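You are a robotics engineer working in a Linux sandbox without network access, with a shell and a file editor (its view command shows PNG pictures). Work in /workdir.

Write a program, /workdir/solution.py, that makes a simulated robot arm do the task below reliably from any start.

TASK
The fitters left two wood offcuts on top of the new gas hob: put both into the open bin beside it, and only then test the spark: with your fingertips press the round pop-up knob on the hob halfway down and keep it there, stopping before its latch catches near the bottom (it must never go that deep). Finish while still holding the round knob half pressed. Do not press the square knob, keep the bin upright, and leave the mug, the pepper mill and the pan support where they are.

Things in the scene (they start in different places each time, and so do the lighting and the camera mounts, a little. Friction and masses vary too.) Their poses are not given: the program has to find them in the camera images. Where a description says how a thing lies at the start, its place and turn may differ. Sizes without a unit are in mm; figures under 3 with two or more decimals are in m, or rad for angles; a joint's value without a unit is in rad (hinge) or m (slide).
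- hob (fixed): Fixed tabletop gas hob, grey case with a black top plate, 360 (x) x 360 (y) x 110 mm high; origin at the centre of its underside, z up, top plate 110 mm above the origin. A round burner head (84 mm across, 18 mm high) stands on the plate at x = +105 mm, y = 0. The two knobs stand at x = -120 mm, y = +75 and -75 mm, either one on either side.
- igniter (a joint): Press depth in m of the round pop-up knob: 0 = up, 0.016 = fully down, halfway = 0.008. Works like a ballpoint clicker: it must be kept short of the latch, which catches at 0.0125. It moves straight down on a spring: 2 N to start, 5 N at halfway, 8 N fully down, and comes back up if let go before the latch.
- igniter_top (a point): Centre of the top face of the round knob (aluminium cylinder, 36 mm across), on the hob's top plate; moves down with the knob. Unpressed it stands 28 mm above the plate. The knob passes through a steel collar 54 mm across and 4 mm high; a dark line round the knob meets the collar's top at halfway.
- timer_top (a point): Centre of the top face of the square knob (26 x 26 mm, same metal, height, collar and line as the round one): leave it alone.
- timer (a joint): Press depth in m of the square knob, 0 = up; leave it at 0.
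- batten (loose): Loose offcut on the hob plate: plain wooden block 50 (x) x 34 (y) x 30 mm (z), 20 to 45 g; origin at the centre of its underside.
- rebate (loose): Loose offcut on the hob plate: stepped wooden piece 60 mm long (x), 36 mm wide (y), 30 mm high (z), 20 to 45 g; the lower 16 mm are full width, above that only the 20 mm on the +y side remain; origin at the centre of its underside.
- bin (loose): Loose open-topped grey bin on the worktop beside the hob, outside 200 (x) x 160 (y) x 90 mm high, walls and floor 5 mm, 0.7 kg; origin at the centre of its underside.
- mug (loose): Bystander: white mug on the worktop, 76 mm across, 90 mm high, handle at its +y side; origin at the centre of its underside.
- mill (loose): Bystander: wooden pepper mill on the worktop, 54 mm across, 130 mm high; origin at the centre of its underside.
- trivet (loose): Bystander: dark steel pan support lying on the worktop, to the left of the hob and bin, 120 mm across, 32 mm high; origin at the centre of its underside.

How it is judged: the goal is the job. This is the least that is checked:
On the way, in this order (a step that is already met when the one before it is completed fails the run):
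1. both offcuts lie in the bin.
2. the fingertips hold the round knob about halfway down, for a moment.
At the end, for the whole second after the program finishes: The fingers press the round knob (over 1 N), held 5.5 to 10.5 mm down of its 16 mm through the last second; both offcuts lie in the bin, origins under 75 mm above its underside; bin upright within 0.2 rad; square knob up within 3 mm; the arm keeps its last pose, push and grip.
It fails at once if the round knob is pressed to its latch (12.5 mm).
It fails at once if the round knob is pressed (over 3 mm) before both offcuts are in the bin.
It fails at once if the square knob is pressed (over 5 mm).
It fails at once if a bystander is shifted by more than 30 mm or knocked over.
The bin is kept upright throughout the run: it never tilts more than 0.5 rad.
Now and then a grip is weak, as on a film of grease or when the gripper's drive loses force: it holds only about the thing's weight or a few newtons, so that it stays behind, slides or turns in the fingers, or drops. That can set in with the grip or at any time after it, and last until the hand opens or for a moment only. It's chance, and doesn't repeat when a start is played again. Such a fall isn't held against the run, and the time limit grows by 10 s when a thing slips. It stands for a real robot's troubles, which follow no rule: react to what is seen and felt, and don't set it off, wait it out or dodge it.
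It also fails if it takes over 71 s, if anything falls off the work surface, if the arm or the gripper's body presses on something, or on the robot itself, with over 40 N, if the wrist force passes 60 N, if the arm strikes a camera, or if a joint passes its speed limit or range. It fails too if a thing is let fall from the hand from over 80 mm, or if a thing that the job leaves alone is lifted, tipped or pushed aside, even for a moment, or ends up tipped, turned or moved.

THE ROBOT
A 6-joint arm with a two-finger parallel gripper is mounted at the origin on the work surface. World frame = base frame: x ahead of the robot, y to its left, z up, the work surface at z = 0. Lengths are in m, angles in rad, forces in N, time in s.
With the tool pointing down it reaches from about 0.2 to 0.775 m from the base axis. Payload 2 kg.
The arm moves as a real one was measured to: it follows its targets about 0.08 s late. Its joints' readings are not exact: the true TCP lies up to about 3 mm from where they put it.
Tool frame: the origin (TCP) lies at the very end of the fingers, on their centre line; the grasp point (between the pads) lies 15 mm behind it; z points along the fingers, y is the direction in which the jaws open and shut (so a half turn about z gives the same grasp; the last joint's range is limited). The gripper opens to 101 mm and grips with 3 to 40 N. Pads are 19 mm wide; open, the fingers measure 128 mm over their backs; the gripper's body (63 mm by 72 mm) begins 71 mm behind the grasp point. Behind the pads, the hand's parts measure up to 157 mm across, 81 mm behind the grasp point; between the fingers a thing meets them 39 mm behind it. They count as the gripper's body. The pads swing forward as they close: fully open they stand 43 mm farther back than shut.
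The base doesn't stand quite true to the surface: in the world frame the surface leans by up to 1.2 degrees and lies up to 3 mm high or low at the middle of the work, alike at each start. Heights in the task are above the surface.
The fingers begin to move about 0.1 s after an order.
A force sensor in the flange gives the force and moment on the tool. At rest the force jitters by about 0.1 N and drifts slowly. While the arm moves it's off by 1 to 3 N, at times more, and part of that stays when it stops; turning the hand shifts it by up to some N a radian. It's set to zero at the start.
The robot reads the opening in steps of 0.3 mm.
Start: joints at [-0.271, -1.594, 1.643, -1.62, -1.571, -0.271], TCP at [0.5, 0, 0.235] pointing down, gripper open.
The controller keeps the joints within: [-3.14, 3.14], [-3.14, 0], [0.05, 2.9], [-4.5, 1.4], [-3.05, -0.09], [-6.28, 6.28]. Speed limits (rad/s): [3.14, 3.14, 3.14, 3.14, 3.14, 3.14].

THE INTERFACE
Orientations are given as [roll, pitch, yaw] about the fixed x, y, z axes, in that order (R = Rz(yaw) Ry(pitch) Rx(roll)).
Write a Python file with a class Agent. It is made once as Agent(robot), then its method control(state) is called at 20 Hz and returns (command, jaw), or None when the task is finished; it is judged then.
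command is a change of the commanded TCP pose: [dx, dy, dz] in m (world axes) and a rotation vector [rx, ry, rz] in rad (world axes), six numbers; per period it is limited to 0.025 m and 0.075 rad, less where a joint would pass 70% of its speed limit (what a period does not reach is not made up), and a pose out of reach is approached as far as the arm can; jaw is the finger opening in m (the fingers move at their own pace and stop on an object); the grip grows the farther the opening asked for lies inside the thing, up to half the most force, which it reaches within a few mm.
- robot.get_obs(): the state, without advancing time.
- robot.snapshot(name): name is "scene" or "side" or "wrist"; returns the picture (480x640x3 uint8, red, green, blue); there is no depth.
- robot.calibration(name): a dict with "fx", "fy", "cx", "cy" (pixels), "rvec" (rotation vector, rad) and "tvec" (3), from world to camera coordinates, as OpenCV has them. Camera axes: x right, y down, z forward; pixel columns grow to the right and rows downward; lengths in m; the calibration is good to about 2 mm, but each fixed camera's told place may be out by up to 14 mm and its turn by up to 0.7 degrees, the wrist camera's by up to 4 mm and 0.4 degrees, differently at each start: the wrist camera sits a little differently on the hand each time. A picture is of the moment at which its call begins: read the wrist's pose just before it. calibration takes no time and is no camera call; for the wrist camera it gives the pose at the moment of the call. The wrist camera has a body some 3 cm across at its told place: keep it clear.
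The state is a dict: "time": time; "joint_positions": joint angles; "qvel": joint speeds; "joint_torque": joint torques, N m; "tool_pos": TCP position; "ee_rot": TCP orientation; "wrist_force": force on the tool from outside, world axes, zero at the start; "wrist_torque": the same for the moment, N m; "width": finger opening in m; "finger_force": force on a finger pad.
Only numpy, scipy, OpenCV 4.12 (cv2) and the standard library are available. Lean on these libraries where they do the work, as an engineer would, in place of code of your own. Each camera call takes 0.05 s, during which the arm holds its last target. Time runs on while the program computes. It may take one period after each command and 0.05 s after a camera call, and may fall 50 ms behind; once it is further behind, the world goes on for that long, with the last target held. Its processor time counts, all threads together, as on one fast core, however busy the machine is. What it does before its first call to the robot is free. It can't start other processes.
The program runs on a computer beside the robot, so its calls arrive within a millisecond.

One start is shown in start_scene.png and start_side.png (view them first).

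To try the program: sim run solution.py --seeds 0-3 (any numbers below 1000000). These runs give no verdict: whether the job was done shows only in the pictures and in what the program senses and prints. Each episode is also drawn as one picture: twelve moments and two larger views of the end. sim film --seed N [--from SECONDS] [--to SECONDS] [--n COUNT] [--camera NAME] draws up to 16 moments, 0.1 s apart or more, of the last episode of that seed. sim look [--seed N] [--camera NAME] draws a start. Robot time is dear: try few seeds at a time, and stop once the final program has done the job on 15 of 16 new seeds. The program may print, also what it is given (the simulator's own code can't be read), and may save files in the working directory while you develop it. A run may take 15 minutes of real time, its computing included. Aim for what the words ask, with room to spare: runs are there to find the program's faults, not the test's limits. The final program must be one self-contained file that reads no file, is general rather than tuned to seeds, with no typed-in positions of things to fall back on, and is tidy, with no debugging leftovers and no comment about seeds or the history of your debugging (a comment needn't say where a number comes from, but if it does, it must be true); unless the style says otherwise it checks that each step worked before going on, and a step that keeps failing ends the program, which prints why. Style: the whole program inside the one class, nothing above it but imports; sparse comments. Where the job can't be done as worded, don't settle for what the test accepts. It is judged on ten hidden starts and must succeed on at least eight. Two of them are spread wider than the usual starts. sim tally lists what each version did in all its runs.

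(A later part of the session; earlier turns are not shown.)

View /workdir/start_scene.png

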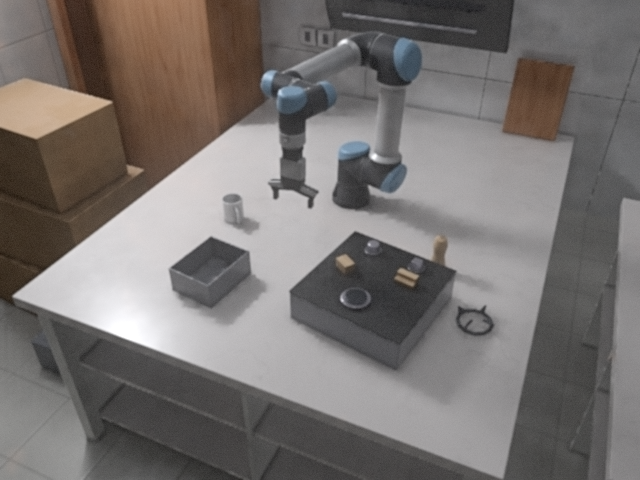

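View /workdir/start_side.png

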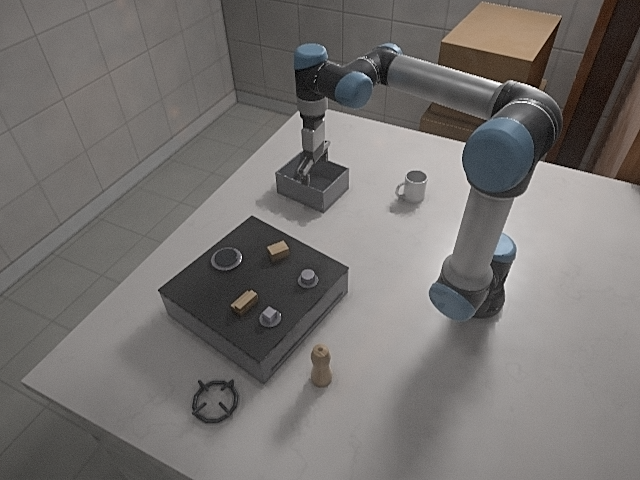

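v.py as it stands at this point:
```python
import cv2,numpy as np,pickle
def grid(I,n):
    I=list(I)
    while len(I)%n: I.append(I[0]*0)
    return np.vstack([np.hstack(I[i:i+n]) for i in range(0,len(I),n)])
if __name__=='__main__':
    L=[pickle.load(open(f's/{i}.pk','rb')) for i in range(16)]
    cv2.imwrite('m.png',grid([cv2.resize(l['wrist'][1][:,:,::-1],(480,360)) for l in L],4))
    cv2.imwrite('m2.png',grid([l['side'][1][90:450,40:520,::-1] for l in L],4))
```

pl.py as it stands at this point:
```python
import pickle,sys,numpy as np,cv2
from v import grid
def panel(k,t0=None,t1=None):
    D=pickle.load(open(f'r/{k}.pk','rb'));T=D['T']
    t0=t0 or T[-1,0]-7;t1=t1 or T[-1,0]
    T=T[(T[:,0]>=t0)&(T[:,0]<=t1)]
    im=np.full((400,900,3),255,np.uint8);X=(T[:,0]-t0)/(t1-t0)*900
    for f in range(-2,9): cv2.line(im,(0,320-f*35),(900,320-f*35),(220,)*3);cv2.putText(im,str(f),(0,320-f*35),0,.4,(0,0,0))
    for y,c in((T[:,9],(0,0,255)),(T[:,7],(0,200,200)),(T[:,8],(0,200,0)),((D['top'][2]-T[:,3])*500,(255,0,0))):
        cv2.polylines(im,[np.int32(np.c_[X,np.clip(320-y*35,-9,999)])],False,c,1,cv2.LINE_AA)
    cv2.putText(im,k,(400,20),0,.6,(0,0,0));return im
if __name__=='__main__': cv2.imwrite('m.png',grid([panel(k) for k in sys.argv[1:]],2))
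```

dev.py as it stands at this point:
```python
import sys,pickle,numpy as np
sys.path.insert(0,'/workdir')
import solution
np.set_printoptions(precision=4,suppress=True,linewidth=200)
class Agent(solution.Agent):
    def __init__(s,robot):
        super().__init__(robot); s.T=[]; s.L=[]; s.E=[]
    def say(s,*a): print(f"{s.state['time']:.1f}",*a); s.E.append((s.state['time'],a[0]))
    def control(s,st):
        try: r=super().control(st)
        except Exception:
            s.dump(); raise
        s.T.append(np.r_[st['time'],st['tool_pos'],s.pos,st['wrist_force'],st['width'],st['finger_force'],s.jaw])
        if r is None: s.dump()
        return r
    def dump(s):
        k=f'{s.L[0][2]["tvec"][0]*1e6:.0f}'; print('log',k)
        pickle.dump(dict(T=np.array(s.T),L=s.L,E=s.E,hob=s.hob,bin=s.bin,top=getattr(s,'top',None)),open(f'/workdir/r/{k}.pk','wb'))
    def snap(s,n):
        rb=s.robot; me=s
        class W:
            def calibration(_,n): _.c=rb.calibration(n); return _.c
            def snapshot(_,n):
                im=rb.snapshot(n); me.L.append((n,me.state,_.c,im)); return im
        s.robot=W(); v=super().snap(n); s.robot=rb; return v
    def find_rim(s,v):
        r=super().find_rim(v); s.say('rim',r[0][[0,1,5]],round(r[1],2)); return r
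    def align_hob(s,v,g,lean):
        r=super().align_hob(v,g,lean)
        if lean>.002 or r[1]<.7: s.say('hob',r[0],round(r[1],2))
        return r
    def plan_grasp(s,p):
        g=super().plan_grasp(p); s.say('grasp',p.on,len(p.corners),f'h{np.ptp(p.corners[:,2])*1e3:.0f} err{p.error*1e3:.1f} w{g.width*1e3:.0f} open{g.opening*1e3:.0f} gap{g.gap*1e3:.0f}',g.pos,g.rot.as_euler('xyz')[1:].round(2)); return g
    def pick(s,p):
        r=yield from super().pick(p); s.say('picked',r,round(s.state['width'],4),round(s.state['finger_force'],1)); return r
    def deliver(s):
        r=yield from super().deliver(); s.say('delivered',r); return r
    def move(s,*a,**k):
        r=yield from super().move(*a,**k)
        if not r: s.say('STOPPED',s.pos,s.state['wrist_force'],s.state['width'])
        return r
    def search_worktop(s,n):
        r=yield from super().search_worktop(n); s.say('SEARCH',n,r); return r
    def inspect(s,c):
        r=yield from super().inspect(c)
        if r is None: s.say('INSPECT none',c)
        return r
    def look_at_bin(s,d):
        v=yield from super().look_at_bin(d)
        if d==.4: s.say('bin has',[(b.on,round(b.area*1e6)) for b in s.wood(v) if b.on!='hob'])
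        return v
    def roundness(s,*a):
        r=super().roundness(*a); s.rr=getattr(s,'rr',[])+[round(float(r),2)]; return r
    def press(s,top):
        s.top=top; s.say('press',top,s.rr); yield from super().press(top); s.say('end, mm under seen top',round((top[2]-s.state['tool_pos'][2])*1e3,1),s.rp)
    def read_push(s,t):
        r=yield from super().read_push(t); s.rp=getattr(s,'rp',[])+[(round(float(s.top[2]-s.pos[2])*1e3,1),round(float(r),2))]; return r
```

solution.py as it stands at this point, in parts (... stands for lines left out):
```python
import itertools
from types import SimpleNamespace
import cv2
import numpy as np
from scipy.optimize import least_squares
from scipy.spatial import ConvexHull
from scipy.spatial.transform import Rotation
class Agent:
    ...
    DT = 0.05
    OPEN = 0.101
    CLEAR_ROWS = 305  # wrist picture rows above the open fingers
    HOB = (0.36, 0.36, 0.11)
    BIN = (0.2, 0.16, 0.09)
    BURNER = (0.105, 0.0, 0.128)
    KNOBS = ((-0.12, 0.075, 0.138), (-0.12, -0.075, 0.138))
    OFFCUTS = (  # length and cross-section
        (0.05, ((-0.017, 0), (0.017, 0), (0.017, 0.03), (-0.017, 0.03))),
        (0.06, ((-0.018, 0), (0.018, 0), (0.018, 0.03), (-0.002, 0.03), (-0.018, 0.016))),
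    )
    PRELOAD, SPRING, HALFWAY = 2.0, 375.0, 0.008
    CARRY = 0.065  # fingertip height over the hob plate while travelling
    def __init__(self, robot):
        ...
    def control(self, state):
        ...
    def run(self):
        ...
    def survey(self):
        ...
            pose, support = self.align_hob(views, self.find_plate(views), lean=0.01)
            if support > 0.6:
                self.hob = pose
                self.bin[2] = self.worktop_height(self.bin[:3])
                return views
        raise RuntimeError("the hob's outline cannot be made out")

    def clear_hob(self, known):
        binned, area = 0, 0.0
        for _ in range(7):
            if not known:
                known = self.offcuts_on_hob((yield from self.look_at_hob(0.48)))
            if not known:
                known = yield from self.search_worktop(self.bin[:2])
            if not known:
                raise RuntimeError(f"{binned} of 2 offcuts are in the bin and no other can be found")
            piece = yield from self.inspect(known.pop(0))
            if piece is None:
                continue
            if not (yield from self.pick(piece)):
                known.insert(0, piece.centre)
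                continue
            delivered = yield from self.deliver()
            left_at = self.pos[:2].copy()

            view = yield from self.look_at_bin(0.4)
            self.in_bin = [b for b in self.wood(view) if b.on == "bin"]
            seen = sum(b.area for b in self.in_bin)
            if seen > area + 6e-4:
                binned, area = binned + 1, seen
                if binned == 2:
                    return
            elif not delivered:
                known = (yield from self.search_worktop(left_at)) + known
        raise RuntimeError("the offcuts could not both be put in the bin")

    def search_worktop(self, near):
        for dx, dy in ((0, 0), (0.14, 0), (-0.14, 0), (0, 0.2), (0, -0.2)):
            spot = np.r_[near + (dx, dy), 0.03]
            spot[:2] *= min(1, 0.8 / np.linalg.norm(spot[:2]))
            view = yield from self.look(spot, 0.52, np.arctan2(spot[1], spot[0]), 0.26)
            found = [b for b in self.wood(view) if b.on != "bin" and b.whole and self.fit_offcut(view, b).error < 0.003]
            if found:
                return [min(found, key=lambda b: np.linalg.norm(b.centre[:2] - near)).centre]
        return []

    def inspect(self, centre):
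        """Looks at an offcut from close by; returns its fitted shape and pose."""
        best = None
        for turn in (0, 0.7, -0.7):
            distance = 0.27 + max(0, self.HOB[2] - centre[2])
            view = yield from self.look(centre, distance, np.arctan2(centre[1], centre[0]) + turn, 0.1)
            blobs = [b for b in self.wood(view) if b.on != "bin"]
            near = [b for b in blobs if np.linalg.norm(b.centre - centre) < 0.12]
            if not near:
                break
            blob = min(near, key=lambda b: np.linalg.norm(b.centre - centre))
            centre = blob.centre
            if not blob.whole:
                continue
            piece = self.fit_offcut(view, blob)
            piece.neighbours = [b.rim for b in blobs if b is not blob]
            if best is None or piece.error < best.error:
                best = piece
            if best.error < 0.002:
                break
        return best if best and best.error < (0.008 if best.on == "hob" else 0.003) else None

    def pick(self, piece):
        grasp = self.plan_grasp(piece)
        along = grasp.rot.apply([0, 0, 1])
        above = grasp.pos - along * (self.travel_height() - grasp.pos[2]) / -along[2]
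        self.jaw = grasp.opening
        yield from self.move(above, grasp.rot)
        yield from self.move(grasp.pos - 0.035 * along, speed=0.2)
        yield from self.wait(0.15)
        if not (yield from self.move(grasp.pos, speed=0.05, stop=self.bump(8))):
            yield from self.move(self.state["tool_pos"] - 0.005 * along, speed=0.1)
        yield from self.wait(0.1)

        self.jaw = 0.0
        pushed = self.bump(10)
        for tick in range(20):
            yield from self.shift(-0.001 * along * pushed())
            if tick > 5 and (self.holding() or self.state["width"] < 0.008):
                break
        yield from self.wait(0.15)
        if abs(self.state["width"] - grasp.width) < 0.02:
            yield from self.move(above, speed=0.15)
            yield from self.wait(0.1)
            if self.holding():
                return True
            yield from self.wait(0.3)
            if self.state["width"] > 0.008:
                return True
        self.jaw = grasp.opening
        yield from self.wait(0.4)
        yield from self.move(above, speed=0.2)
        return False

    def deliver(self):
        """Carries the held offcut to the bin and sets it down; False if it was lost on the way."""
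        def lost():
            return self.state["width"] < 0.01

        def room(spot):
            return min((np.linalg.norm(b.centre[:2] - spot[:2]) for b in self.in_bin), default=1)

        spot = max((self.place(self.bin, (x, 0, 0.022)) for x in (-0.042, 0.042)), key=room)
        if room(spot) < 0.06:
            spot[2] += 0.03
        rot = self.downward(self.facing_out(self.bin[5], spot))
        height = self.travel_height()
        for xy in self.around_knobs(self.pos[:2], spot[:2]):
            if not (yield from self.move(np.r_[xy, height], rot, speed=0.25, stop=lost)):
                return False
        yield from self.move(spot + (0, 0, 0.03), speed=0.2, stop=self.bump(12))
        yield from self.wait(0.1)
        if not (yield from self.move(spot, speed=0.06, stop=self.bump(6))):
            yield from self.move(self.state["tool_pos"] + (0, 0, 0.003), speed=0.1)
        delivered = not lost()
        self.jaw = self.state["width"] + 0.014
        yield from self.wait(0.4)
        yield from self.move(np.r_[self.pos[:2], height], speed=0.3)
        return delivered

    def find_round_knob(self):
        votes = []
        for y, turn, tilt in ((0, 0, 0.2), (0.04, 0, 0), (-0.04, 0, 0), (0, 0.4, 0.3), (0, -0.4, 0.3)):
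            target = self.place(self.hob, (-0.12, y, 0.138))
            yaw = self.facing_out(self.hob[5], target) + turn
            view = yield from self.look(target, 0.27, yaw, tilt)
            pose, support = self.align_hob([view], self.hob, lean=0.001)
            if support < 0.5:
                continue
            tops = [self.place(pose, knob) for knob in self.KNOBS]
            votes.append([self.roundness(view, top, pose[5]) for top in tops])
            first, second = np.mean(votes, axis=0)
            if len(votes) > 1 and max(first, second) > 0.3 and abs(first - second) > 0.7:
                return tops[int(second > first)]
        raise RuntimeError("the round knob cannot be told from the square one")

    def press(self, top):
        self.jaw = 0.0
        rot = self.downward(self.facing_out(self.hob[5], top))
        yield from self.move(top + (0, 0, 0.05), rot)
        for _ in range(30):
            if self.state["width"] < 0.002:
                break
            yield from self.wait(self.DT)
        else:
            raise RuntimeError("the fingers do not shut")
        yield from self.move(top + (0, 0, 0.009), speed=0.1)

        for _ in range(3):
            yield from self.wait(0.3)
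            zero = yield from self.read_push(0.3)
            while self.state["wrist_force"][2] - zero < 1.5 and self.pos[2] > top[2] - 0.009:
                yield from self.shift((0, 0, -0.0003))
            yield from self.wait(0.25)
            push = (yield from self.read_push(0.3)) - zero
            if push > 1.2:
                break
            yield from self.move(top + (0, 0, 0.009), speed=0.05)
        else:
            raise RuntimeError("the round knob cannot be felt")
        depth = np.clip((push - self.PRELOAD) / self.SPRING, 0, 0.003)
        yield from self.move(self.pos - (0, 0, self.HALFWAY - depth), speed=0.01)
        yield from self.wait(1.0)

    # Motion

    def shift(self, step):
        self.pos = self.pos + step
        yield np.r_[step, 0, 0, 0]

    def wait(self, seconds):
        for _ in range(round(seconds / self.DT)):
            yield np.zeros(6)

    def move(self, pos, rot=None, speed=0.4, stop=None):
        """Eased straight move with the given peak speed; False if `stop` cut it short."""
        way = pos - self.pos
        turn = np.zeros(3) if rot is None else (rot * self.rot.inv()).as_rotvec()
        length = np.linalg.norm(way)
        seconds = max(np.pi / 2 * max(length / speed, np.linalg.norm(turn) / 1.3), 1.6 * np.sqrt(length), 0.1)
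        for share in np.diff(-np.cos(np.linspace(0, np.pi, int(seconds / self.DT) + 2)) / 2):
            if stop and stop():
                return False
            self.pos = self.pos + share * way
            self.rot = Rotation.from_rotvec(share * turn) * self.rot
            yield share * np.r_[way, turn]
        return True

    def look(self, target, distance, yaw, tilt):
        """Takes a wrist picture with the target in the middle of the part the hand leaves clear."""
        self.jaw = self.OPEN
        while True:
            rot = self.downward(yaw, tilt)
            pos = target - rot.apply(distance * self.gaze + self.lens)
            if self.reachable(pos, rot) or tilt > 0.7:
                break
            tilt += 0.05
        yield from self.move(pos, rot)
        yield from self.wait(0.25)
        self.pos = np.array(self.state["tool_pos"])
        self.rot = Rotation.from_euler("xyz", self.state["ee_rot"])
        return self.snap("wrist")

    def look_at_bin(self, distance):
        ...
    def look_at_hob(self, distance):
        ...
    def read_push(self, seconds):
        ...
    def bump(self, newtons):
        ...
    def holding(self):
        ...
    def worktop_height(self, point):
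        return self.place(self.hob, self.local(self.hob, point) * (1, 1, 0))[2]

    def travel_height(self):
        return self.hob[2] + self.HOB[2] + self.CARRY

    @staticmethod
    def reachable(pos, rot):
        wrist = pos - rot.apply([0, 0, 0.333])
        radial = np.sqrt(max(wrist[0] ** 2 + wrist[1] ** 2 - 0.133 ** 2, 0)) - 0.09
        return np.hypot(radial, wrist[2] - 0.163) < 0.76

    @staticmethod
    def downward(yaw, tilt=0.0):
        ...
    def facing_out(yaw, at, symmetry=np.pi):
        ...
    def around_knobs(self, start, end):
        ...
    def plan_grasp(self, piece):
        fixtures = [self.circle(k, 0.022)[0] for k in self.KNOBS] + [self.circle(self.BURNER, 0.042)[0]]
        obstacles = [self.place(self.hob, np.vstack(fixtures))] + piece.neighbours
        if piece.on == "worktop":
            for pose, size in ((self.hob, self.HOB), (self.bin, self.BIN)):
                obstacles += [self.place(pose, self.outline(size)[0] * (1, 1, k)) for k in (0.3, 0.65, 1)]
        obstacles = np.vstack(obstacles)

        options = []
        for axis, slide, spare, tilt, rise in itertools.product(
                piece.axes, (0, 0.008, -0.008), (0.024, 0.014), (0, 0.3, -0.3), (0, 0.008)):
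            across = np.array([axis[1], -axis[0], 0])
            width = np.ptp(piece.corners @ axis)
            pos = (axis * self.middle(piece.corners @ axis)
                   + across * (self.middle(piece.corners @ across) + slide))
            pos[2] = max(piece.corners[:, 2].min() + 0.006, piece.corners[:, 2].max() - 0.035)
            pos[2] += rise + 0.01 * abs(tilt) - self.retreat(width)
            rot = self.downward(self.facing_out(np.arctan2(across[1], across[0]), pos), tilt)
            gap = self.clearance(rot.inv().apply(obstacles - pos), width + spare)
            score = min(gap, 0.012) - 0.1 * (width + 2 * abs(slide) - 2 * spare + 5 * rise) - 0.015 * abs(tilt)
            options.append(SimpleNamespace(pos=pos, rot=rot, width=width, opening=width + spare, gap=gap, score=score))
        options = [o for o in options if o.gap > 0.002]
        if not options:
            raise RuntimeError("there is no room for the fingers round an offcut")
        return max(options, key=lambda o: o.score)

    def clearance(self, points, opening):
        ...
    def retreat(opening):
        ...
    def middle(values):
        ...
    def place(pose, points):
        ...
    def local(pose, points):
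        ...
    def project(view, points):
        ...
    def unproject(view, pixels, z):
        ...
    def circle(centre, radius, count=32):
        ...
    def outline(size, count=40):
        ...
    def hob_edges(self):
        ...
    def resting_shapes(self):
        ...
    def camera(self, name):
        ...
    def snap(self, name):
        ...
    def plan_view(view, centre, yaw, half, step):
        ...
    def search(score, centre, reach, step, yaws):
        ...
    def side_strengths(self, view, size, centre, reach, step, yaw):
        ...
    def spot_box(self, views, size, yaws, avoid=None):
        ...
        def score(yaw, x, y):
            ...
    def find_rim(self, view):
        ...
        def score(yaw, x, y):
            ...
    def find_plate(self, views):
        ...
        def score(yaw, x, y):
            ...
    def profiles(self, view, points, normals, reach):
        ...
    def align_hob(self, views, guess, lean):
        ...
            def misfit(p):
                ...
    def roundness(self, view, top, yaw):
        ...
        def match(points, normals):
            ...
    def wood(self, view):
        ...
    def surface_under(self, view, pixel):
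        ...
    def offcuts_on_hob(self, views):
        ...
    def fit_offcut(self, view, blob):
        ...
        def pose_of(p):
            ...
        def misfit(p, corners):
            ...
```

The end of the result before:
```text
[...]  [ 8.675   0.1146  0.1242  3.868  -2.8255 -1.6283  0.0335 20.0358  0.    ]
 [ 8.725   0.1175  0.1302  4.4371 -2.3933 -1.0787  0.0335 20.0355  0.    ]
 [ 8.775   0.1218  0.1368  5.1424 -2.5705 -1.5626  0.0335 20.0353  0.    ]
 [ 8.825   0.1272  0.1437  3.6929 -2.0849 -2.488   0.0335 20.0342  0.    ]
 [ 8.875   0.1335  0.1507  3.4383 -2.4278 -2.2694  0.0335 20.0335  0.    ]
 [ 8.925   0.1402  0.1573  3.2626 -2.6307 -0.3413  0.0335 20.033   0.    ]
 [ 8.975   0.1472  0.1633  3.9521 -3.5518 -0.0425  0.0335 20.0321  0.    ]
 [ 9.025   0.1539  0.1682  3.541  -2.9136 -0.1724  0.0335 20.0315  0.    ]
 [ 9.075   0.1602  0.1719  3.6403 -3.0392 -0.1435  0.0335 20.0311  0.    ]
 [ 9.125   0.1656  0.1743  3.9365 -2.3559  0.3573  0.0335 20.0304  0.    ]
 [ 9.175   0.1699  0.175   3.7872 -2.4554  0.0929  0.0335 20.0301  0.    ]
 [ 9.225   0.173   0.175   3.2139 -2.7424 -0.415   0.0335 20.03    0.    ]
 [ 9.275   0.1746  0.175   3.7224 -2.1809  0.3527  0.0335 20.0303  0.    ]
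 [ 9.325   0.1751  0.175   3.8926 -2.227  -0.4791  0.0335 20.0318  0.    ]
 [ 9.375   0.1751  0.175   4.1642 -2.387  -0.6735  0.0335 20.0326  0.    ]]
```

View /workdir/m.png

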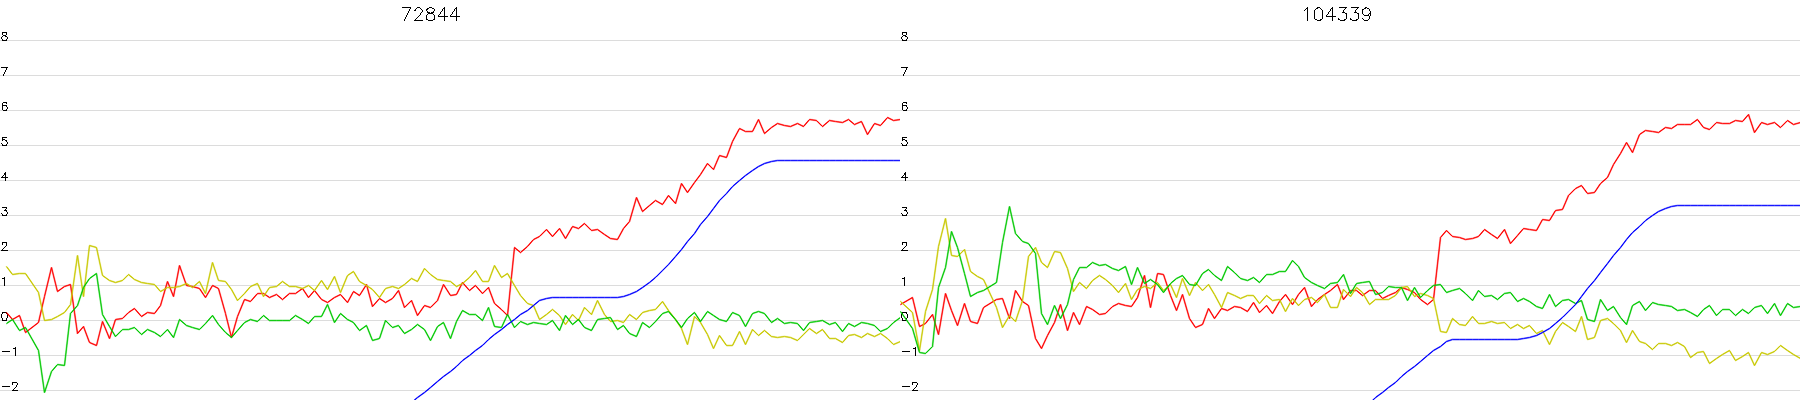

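```bash
cd /workdir; python3 - <<'E'
s=open('solution.py').read()
def between(a,b,new):
    global s
    i=s.index(a);j=s.index(b,i);s=s[:i]+new+s[j:]
def rep(a,b):
    global s
    assert s.count(a)==1,a
    s=s.replace(a,b)
between('    def clear_hob','    def inspect','''    def clear_hob(self, known):
        """Bins the offcuts at the known places, then looks for any that is still missing."""
        binned, last_seen, dismissed = 0, self.hob[:2], []
        for _ in range(10):
            if not known and binned >= 2:
                return
            place = known.pop(0) if known else (yield from self.find_stray(last_seen, dismissed))
            piece = yield from self.inspect(place)
            if piece is None:
                dismissed.append(place)
                continue
            if not (yield from self.pick(piece)):
                known.insert(0, piece.centre)
                last_seen = piece.centre[:2]
                continue
            if not (yield from self.deliver()):
                last_seen = self.state["tool_pos"][:2]
            view = yield from self.look_at_bin(0.4)
            self.in_bin = [b for b in self.wood(view) if b.on == "bin"]
            binned = sum(1 if b.area < self.ONE_OFFCUT else 2 for b in self.in_bin)
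        if binned < 2:
            raise RuntimeError("the offcuts could not both be put in the bin")

    def find_stray(self, near, dismissed):
        between = (self.hob[:2] + 2 * self.bin[:2]) / 3
        for xy in (near, between, self.hob[:2] + (0.08, 0), self.hob[:2] - (0.08, 0),
                   near + (0.16, 0), near - (0.16, 0), self.bin[:2]):
            xy = xy * np.clip(np.linalg.norm(xy), 0.35, 0.8) / np.linalg.norm(xy)
            view = yield from self.look(np.r_[xy, 0.03], 0.52, np.arctan2(xy[1], xy[0]), 0.26)
            found = [b.centre for b in self.wood(view)
                     if b.on != "bin" and (b.on == "hob" or b.whole and b.area < 1.3 * self.ONE_OFFCUT
                                           and all(np.linalg.norm(b.centre - d) > 0.05 for d in dismissed))]
            if found:
                return min(found, key=lambda centre: np.linalg.norm(centre[:2] - near))
        raise RuntimeError("an offcut is not in the bin and cannot be found")

''')
rep('''    PRELOAD,''','''    ONE_OFFCUT = 0.0032  # the most area one offcut shows from above
    PRELOAD,''')
rep('''        yield from self.move(grasp.pos - 0.035 * along, speed=0.2)
        yield from self.wait(0.15)
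''','''        yield from self.move(grasp.pos - 0.04 * along, speed=0.2)
        yield from self.settle()
''')
rep('''        yield from self.move(pos, rot)
        yield from self.wait(0.25)
        self.pos = np.array(self.state["tool_pos"])
        self.rot = Rotation.from_euler("xyz", self.state["ee_rot"])
''','''        yield from self.move(pos, rot)
        yield from self.settle()
''')
rep('''    def move(self''','''    def settle(self):
        """Lets the arm come to rest and takes its pose as the commanded one."""
        yield from self.wait(0.25)
        self.pos = np.array(self.state["tool_pos"])
        self.rot = Rotation.from_euler("xyz", self.state["ee_rot"])

    def move(self''')
between('        yield from self.move(spot + (0, 0, 0.03)','    def find_round_knob','''        for goal, speed in ((spot + (0, 0, 0.035), 0.2), (spot, 0.06)):
            yield from self.wait(0.1)
            bumped = self.bump(8)
            if not (yield from self.move(goal, speed=speed, stop=lambda: lost() or bumped())):
                yield from self.move(self.state["tool_pos"] + (0, 0, 0.003), speed=0.1)
        delivered = not lost()
        self.jaw = self.state["width"] + 0.014
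        yield from self.wait(0.4)
        yield from self.move(np.r_[self.pos[:2], height], speed=0.3)
        return delivered

''')
between('''        yield from self.move(top + (0, 0, 0.009), speed=0.1)

''','    # Motion','''        for _ in range(3):
            yield from self.move(top + (0, 0, 0.01), speed=0.1)
            yield from self.settle()
            if (yield from self.press_halfway(top[2])):
                return
        raise RuntimeError("the round knob does not answer with its spring's force")

    def press_halfway(self, top):
        """Creeps down until the fingertips are half the knob's travel below where they met it."""
        zero = yield from self.read_push(0.25)
        trace = [(self.state["tool_pos"][2], zero)]
        for _ in range(150):
            touch = self.contact_height(trace)
            remaining = touch - self.HALFWAY - self.pos[2]
            if abs(remaining) < 1e-4 or touch < top - 0.008 or trace[-1][1] - zero > 7.5:
                break
            yield from self.shift(np.array([0, 0, np.clip(remaining, -0.0003, 0.0003)]))
            trace.append((self.state["tool_pos"][2], self.state["wrist_force"][2]))
        yield from self.wait(0.3)
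        push = (yield from self.read_push(0.5)) - np.median([f for z, f in trace if z >= touch][-12:])
        return abs(remaining) < 0.001 and abs(push - self.PRELOAD - self.SPRING * self.HALFWAY) < 1.3

    def contact_height(self, trace):
        """Where the spring's step and ramp best fit (height, force) readings, whatever the sensor's bias."""
        z, force = np.transpose(trace)
        heights = np.arange(z.min(), z[0] + 1e-9, 1e-4)
        depth = heights[:, None] - z
        return heights[(force - (depth > 0) * (self.PRELOAD + self.SPRING * depth)).var(axis=1).argmin()]

''')
rep('if self.reachable(pos, rot) or','if self.stretch(pos, rot) < 0.76 or')
rep('''    def reachable(pos, rot):
''','''    def stretch(pos, rot):
        """Distance from shoulder to wrist; the arm is straight at 0.817."""
''')
rep('wrist[2] - 0.163) < 0.76','wrist[2] - 0.163)')
rep('''            score = min(gap, 0.012) - 0.1 * (width + 2 * abs(slide) - 2 * spare + 5 * rise) - 0.015 * abs(tilt)
''','''            score = (min(gap, 0.012) - 0.1 * (width + 2 * abs(slide) - 2 * spare + 5 * rise) - 0.015 * abs(tilt)
                     - max(self.stretch(pos + (0, 0, self.CARRY), rot) - 0.785, 0))
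''')
open('solution.py','w').write(s)
s=open('dev.py').read()
rep('''    def search_worktop(s,n):
        r=yield from super().search_worktop(n)''','''    def contact_height(s,t):
        s.touch=super().contact_height(t); return s.touch
    def press_halfway(s,t):
        r=yield from super().press_halfway(t); s.say('half',r,'touch-seen mm',round((s.touch-t)*1e3,1),'depth',round((s.touch-s.state['tool_pos'][2])*1e3,1)); s.snap('wrist'); return r
    def find_stray(s,n,d):
        r=yield from super().find_stray(n,d)''')
open('dev.py','w').write(s)
E
sim run dev.py --seeds 2-7 | grep -v -e printed
```

```text
seed 2: ran (36.48 s, 0.08 s of it while the program computed)
  peaks (forces smoothed over 0.04 s; joint_speed as a share of its limit): {'wrist_N': 4.78, 'joint_speed': 0.42}
    1.1 rim [ 0.5191  0.1043 -0.22  ] 0.83
    3.7 hob [ 0.6155 -0.2416  0.0007 -0.0046 -0.0078 -0.1172] 0.99
    4.8 grasp hob 10 h30 err0.9 w36 open60 gap27 [ 0.6584 -0.1645  0.1125] [ 0.   -0.84]
    8.8 picked True 0.0355 20.3
    14.3 delivered True
    15.1 bin has [('bin', 2436)]
    17.0 grasp hob 8 h30 err1.1 w34 open58 gap32 [ 0.6043 -0.274   0.1131] [ 0.   -0.48]
    20.7 picked True 0.0335 19.5
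    26.4 delivered True
    27.3 bin has [('bin', 2437), ('bin', 2005)]
    29.6 press [ 0.486  -0.3014  0.1396] [-0.84, 0.98, -0.42, 1.32]
    35.1 half True touch-seen mm 2.5 depth 7.6
    35.1 end, mm under seen top 5.1 [(-10.1, 0.33), (5.5, 4.65)]
    log 68549
seed 3: ran (40.88 s, 0.23 s of it while the program computed)
  peaks (forces smoothed over 0.04 s; joint_speed as a share of its limit): {'wrist_N': 4.94, 'joint_speed': 0.43}
    2.1 rim [ 0.654  -0.2988 -0.175 ] 0.89
    5.0 hob [ 0.6411  0.1688 -0.0006 -0.0035 -0.0084  0.1629] 0.98
    6.2 grasp hob 10 h30 err0.9 w36 open60 gap23 [0.6689 0.0935 0.1117] [ 0.   -0.15]
    9.8 picked True 0.0352 20.0
    15.6 delivered True
    16.4 bin has [('bin', 2601)]
    19.0 grasp hob 8 h30 err0.7 w34 open58 gap43 [0.6003 0.2777 0.1111] [ 0.   -0.13]
    22.9 picked True 0.0335 19.7
    30.0 delivered True
    30.9 bin has [('bin', 2602), ('bin', 2133)]
    33.6 press [0.5107 0.2226 0.1377] [1.25, -0.9, 1.43, -0.84]
    39.5 half True touch-seen mm 0.2 depth 7.7
    39.5 end, mm under seen top 7.5 [(-10.1, 0.21), (7.8, 4.76)]
    log 113400
seed 4: ran (36.68 s, 0.28 s of it while the program computed)
  peaks (forces smoothed over 0.04 s; joint_speed as a share of its limit): {'wrist_N': 11.43, 'joint_speed': 0.38}
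    1.3 rim [ 0.6471  0.0727 -0.16  ] 0.81
    3.8 hob [ 0.5739 -0.2695 -0.0016 -0.0008 -0.0116 -0.4586] 0.99
    5.0 grasp hob 8 h30 err1.2 w34 open58 gap22 [ 0.6142 -0.2159  0.1107] [0.   0.76]
    9.6 picked True 0.0338 20.4
    14.8 delivered True
    15.7 bin has [('bin', 1952)]
    17.6 grasp hob 10 h30 err0.9 w36 open60 gap35 [ 0.5586 -0.317   0.1103] [ 0.   -0.49]
    21.2 picked True 0.0355 18.7
    27.1 delivered True
    28.0 bin has [('bin', 1962), ('bin', 2246)]
    30.3 press [ 0.4312 -0.2831  0.1359] [-1.01, 1.13, -0.52, 1.54]
    35.3 half True touch-seen mm 5.3 depth 7.7
    35.3 end, mm under seen top 2.4 [(-10.1, 0.62), (2.7, 5.0)]
    log 85716
seed 5: ran (46.06 s, 0.11 s of it while the program computed)
  peaks (forces smoothed over 0.04 s; joint_speed as a share of its limit): {'wrist_N': 5.01, 'joint_speed': 0.44}
    1.6 rim [ 0.6048 -0.2408 -0.23  ] 0.75
    4.6 hob [ 0.5238  0.2536 -0.0049 -0.0039 -0.0118  0.0904] 0.94
    5.9 grasp hob 8 h30 err0.7 w34 open58 gap30 [0.5094 0.1228 0.1076] [0.   1.02]
    10.2 picked True 0.0335 20.0
    15.8 delivered True
    16.6 bin has [('bin', 2085)]
    19.3 grasp hob 10 h30 err0.6 w36 open60 gap22 [0.5647 0.3695 0.1072] [0.   0.22]
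    23.8 picked False 0.0559 0.0
    24.6 grasp hob 10 h30 err0.6 w36 open60 gap24 [0.5638 0.3768 0.1071] [0.   0.22]
    28.3 picked True 0.0355 19.5
    35.6 delivered True
    36.5 bin has [('bin', 2094), ('bin', 2509)]
    39.5 press [0.3954 0.3168 0.132 ] [1.3, -0.87, 1.46, -0.8]
    44.7 half True touch-seen mm 4.0 depth 7.7
    44.7 end, mm under seen top 3.7 [(-10.1, 0.89), (4.0, 5.06)]
    log 121446
seed 6: ran (39.82 s, 0.12 s of it while the program computed)
  peaks (forces smoothed over 0.04 s; joint_speed as a share of its limit): {'wrist_N': 4.81, 'joint_speed': 0.42}
    1.6 rim [ 0.5462  0.2622 -0.09  ] 0.76
    4.2 hob [ 0.6636 -0.1049  0.0033 -0.0035 -0.0074 -0.213 ] 1.0
    5.4 grasp hob 10 h36 err0.9 w30 open54 gap12 [ 0.6503 -0.0039  0.1157] [ 0.   -1.37]
    10.3 picked True 0.0352 19.1
    15.6 delivered True
    16.5 bin has [('bin', 2418)]
    18.7 grasp hob 8 h30 err0.9 w34 open58 gap22 [ 0.6165 -0.2111  0.1157] [0.   0.39]
    22.8 picked True 0.0335 20.2
    29.2 delivered True
    30.1 bin has [('bin', 2417), ('bin', 1934)]
    32.5 press [ 0.5305 -0.1531  0.1415] [-0.76, 1.43, -0.38, 1.69]
    38.5 half True touch-seen mm -0.5 depth 7.5
    38.5 end, mm under seen top 8.0 [(-10.1, 0.38), (8.4, 4.84)]
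    log 97553
seed 7: ran (39.04 s, 0.24 s of it while the program computed)
  peaks (forces smoothed over 0.04 s; joint_speed as a share of its limit): {'wrist_N': 5.0, 'joint_speed': 0.43}
    1.4 rim [ 0.5559 -0.1485  0.17  ] 0.88
    4.0 hob [ 0.5837  0.2091 -0.0026 -0.0048 -0.0082  0.228 ] 0.98
    5.2 grasp hob 10 h30 err1.0 w36 open60 gap23 [0.6264 0.1176 0.1098] [ 0.   -0.97]
    9.9 picked True 0.0349 28.9
    15.1 delivered True
    15.9 bin has [('bin', 2570)]
    18.1 grasp hob 8 h30 err0.9 w34 open58 gap29 [0.5674 0.3069 0.1092] [0.   1.48]
    22.5 picked True 0.0335 20.2
    28.7 delivered True
    29.6 bin has [('bin', 2565), ('bin', 2137)]
    31.9 press [0.4499 0.2558 0.1359] [1.47, -0.87, 1.43, -0.67]
    37.7 half True touch-seen mm 1.0 depth 7.7
    37.7 end, mm under seen top 6.7 [(-10.1, 0.3), (7.0, 5.04)]
    log 73144
seed 2 drawn, picture: /workdir/pics/film_31_2.png
seed 3 drawn, picture: /workdir/pics/film_31_3.png
seed 4 drawn, picture: /workdir/pics/film_31_4.png
seed 5 drawn, picture: /workdir/pics/film_31_5.png
seed 6 drawn, picture: /workdir/pics/film_31_6.png
seed 7 drawn, picture: /workdir/pics/film_31_7.png
6 run
```

```bash
cd /workdir; python3 -c "
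import pickle,numpy as np,cv2
from v import grid
np.set_printoptions(precision=4,suppress=True,linewidth=200)
for k,a,b in (('121446',21.7,23.6),('85716',7.9,9.0),('73144',8.6,10.4)):
    T=pickle.load(open(f'r/{k}.pk','rb'))['T']
    print(k);print(T[(T[:,0]>a)&(T[:,0]<b)][:,[0,3,6,7,8,9,10,11,12]])
I=[]
for k in '68549 113400 85716 121446 97553 73144'.split():
    I.append(cv2.resize(pickle.load(open(f'r/{k}.pk','rb'))['L'][-1][3][170:320,280:480,::-1],None,fx=3,fy=3,interpolation=cv2.INTER_CUBIC))
cv2.imwrite('m2.png',grid(I,3))
"; python3 pl.py 68549 113400 85716 121446 97553 73144; sim film --seed 5 --from 21.8 --to 23.6 --n 12 --camera wrist
```

View /workdir/m2.png

View /workdir/m.png

```text
121446
[[21.7083  0.1072  0.1072 -0.0544 -0.497   0.2975  0.0599  0.      0.    ]
 [21.7583  0.1072  0.1072 -0.0304 -0.3798  0.3289  0.0599  0.      0.    ]
 [21.8083  0.1072  0.1072 -0.0396 -0.4858  0.3061  0.0548  0.      0.    ]
 [21.8583  0.1072  0.1072  0.1006 -0.5982  0.4347  0.0486  0.      0.    ]
 [21.9083  0.1072  0.1072  0.023  -0.6286  0.2872  0.0423  0.      0.    ]
 [21.9583  0.1072  0.1072 -0.2548  0.5356  1.8243  0.0361  1.1741  0.    ]
 [22.0083  0.1074  0.1072  0.117  -0.5673  1.2172  0.0355 19.6667  0.    ]
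 [22.0583  0.1073  0.1072 -0.0397 -0.395   1.7293  0.0355 19.6918  0.    ]
 [22.1083  0.1074  0.1072  0.0223 -0.3895  1.6309  0.0355 19.6904  0.    ]
 [22.1583  0.1073  0.1079  0.1343 -0.4195  1.3008  0.0355 19.5779  0.    ]
 [22.2083  0.1073  0.1103  0.3197 -0.6004  0.1202  0.0358  5.4911  0.    ]
 [22.2583  0.1077  0.114   0.0608 -0.198  -0.103   0.0361  1.5068  0.    ]
 [22.3083  0.1093  0.119   0.1395 -0.1459 -0.8346  0.0361  1.0148  0.    ]
 [22.3583  0.1123  0.125  -0.2485  0.0541 -0.367   0.0361  0.8839  0.    ]
 [22.4083  0.1166  0.1316  0.288  -0.1265 -0.3598  0.0361  0.8177  0.    ]
 [22.4583  0.122   0.1386  0.0567 -0.7039 -0.624   0.0358  0.1086  0.    ]
 [22.5083  0.1283  0.1457 -0.6329 -1.5086 -0.5717  0.0293  0.0418  0.    ]
 [22.5583  0.1351  0.1523  0.5031 -1.4249 -1.1384  0.0193  5.3034  0.    ]
 [22.6083  0.1421  0.1583 -0.44   -0.339  -0.1041  0.021   0.      0.    ]
 [22.6583  0.1489  0.1633 -0.1493 -0.1921 -0.1951  0.0128  0.      0.    ]
 [22.7083  0.1552  0.167  -0.2404 -0.1471 -0.1429  0.0026  0.      0.    ]
 [22.7583  0.1607  0.1693  0.5533 -0.7376  0.6684  0.      0.      0.    ]
 [22.8083  0.1651  0.1701  0.3402 -0.2319  0.132   0.      0.      0.    ]
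 [22.8583  0.1681  0.1701  0.1822 -0.178  -0.2037 -0.      0.      0.    ]
 [22.9083  0.1697  0.1701 -0.4026 -0.5564  0.1524 -0.      0.      0.    ]
 [22.9583  0.1702  0.1701 -0.4132 -0.5315 -0.2718 -0.      0.      0.    ]
 [23.0083  0.1703  0.1701 -0.103  -0.4954 -0.5896 -0.      0.      0.    ]
 [23.0583  0.1702  0.1701  0.0402 -0.6793 -0.5476 -0.      0.      0.    ]
 [23.1083  0.1702  0.1701  0.0426 -0.6978 -0.7369 -0.      0.      0.    ]
 [23.1583  0.1702  0.1701 -0.311  -0.6445 -0.7179 -0.      0.      0.    ]
 [23.2083  0.1702  0.1701 -0.1612 -0.649  -0.6594 -0.      0.      0.    ]
 [23.2583  0.1702  0.1701 -0.3088 -0.6373 -0.6549 -0.      0.      0.06  ]
 [23.3083  0.1702  0.1701 -0.2299 -0.7217 -0.6761 -0.      0.      0.06  ]
 [23.3583  0.1702  0.1701 -0.1563 -0.7129 -0.4152 -0.      0.      0.06  ]
 [23.4083  0.1702  0.1701 -0.2015 -0.6989 -0.7076  0.0051  0.      0.06  ]
 [23.4583  0.1702  0.1701 -0.3454 -0.6926 -0.2491  0.0114  0.      0.06  ]
 [23.5083  0.1702  0.1701 -0.0041 -0.8926 -0.4211  0.0176  0.      0.06  ]
 [23.5583  0.1702  0.1701 -0.2423 -0.615  -0.3819  0.0241  0.      0.06  ]]
85716
[[ 7.9333  0.1167  0.113   2.0476 -0.0473  0.4563  0.0579  0.      0.058 ]
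 [ 7.9833  0.1151  0.112   2.1883 -0.2316  0.1608  0.0579  0.      0.058 ]
 [ 8.0333  0.1137  0.1113  2.3851 -0.34    0.3671  0.0579  0.      0.058 ]
 [ 8.0833  0.1126  0.1109  2.1854 -1.0476 -0.0304  0.0579  0.      0.058 ]
 [ 8.1333  0.1117  0.1107  2.299  -0.9961 -0.261   0.0579  0.      0.058 ]
 [ 8.1833  0.1111  0.1107  2.3879 -0.9882 -0.0293  0.0579  0.      0.058 ]
 [ 8.2333  0.1108  0.1107  2.5795 -0.6178  0.1423  0.0579  0.      0.058 ]
 [ 8.2833  0.1107  0.1107  2.3331 -0.5069  0.5013  0.0579  0.      0.    ]
 [ 8.3333  0.1107  0.1107  2.3959 -0.1676  0.4909  0.0579  0.      0.    ]
 [ 8.3833  0.1107  0.1107  2.7439 -0.6617  0.1517  0.0579  0.      0.    ]
 [ 8.4333  0.1107  0.1107  2.7321 -0.4851  0.0893  0.0528  0.      0.    ]
 [ 8.4833  0.1107  0.1107  2.2155 -0.6147  0.1116  0.0466  0.      0.    ]
 [ 8.5333  0.1107  0.1107  2.6021 -0.5668  0.2898  0.0403  0.      0.    ]
 [ 8.5833  0.1109  0.1107  6.926  -5.807   7.0634  0.0341  4.824   0.    ]
 [ 8.6333  0.1112  0.1107  2.5683 -1.9294  2.6163  0.0338 20.6652  0.    ]
 [ 8.6833  0.1112  0.1107  3.3547 -2.1545  3.1906  0.0338 20.7267  0.    ]
 [ 8.7333  0.1112  0.1107  3.4222 -2.2589  2.8412  0.0338 20.7155  0.    ]
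 [ 8.7833  0.1112  0.1115  3.4615 -2.1137  3.0032  0.0338 20.7122  0.    ]
 [ 8.8333  0.1112  0.1138  3.0328 -1.9101  1.7479  0.0338 20.6091  0.    ]
 [ 8.8833  0.1115  0.1175  2.4168 -0.8977 -0.4207  0.0338 20.4173  0.    ]
 [ 8.9333  0.1128  0.1225  2.413  -0.9837 -1.07    0.0338 20.4186  0.    ]
 [ 8.9833  0.1158  0.1284  2.7097 -0.7558 -1.7627  0.0338 20.4191  0.    ]]
73144
[[ 8.6417  0.1099  0.1098  0.1374 -2.2042  0.3554  0.0599  0.      0.    ]
 [ 8.6917  0.1099  0.1098  0.0035 -2.4447  0.566   0.0599  0.      0.    ]
 [ 8.7417  0.1099  0.1098  0.2026 -2.2438  0.068   0.0548  0.      0.    ]
 [ 8.7917  0.1099  0.1098  0.0603 -2.0449  0.4564  0.0486  0.      0.    ]
 [ 8.8417  0.1099  0.1098  0.0756 -2.3692  0.3645  0.0423  0.      0.    ]
 [ 8.8917  0.1099  0.1098 -0.2489 -2.633   0.4414  0.0361  0.644   0.    ]
 [ 8.9417  0.1101  0.1098  0.0439 -1.9503  2.3672  0.0355 19.8842  0.    ]
 [ 8.9917  0.11    0.1098  0.0766 -2.0026  1.7759  0.0355 19.8287  0.    ]
 [ 9.0417  0.11    0.1098  0.0112 -1.9754  2.1906  0.0355 19.8311  0.    ]
 [ 9.0917  0.11    0.1106  0.1161 -1.8276  1.7298  0.0355 18.3707  0.    ]
 [ 9.1417  0.11    0.1129  0.2809 -2.069  -0.0368  0.0358  4.5901  0.    ]
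 [ 9.1917  0.1104  0.1167  0.319  -1.6942 -0.4613  0.0361  0.9952  0.    ]
 [ 9.2417  0.112   0.1216  0.0509 -2.2052 -1.0911  0.0361  0.6533  0.    ]
 [ 9.2917  0.1149  0.1275 -0.0792 -2.1852 -1.6038  0.0349 28.9393  0.    ]
 [ 9.3417  0.1192  0.1341  0.3901 -2.2319 -1.5234  0.0349 28.9395  0.    ]
 [ 9.3917  0.1246  0.1411 -0.2832 -1.1426 -1.3331  0.0349 28.9398  0.    ]
 [ 9.4417  0.1308  0.1481 -0.554  -2.6291 -0.9447  0.0349 28.9401  0.    ]
 [ 9.4917  0.1376  0.1547 -0.4392 -2.0391 -0.1592  0.0349 28.9402  0.    ]
 [ 9.5417  0.1445  0.1606  0.4035 -1.2419 -1.074   0.0349 28.941   0.    ]
 [ 9.5917  0.1513  0.1655 -0.3701 -0.9186 -0.5824  0.0349 28.9407  0.    ]
 [ 9.6417  0.1575  0.1693 -0.1213 -1.4019  0.4479  0.0349 28.9404  0.    ]
 [ 9.6917  0.1629  0.1716 -0.1849 -1.7962 -0.0183  0.0349 28.9407  0.    ]
 [ 9.7417  0.1673  0.1724 -0.3945 -2.1339 -0.2229  0.0349 28.9408  0.    ]
 [ 9.7917  0.1703  0.1724  0.0595 -1.6671 -0.3131  0.0349 28.9406  0.    ]
 [ 9.8417  0.1719  0.1724  0.1934 -2.0819  0.0405  0.0349 28.941   0.    ]
 [ 9.8917  0.1724  0.1724  0.2598 -2.0236 -0.108   0.0349 28.9417  0.    ]
 [ 9.9417  0.1725  0.1724  0.1362 -1.7716 -0.3469  0.0349 28.9426  0.    ]
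 [ 9.9917  0.1724  0.1724  0.3854 -1.3139 -0.4815  0.0349 28.9434  0.    ]
 [10.0417  0.1724  0.1724  0.4216 -0.9795 -0.5001  0.0349 28.9433  0.    ]
 [10.0917  0.1723  0.1724  0.0288 -1.2074 -0.7723  0.0349 28.9436  0.    ]
 [10.1417  0.1723  0.1724  0.0778 -0.8417 -0.731   0.0349 28.9447  0.    ]
 [10.1917  0.1723  0.1724 -0.236  -1.133  -0.745   0.0349 28.9464  0.    ]
 [10.2417  0.1723  0.1724  0.5343 -0.544  -0.3252  0.0349 28.9494  0.    ]
 [10.2917  0.1723  0.1724 -0.0133 -0.1247  0.0496  0.0349 28.9543  0.    ]
 [10.3417  0.1723  0.1724 -0.468  -0.738  -1.2201  0.0349 28.9599  0.    ]
 [10.3917  0.1723  0.1724 -0.5445 -1.7968  0.47    0.0349 28.9654  0.    ]]
picture: /workdir/pics/part_0_5.png
```

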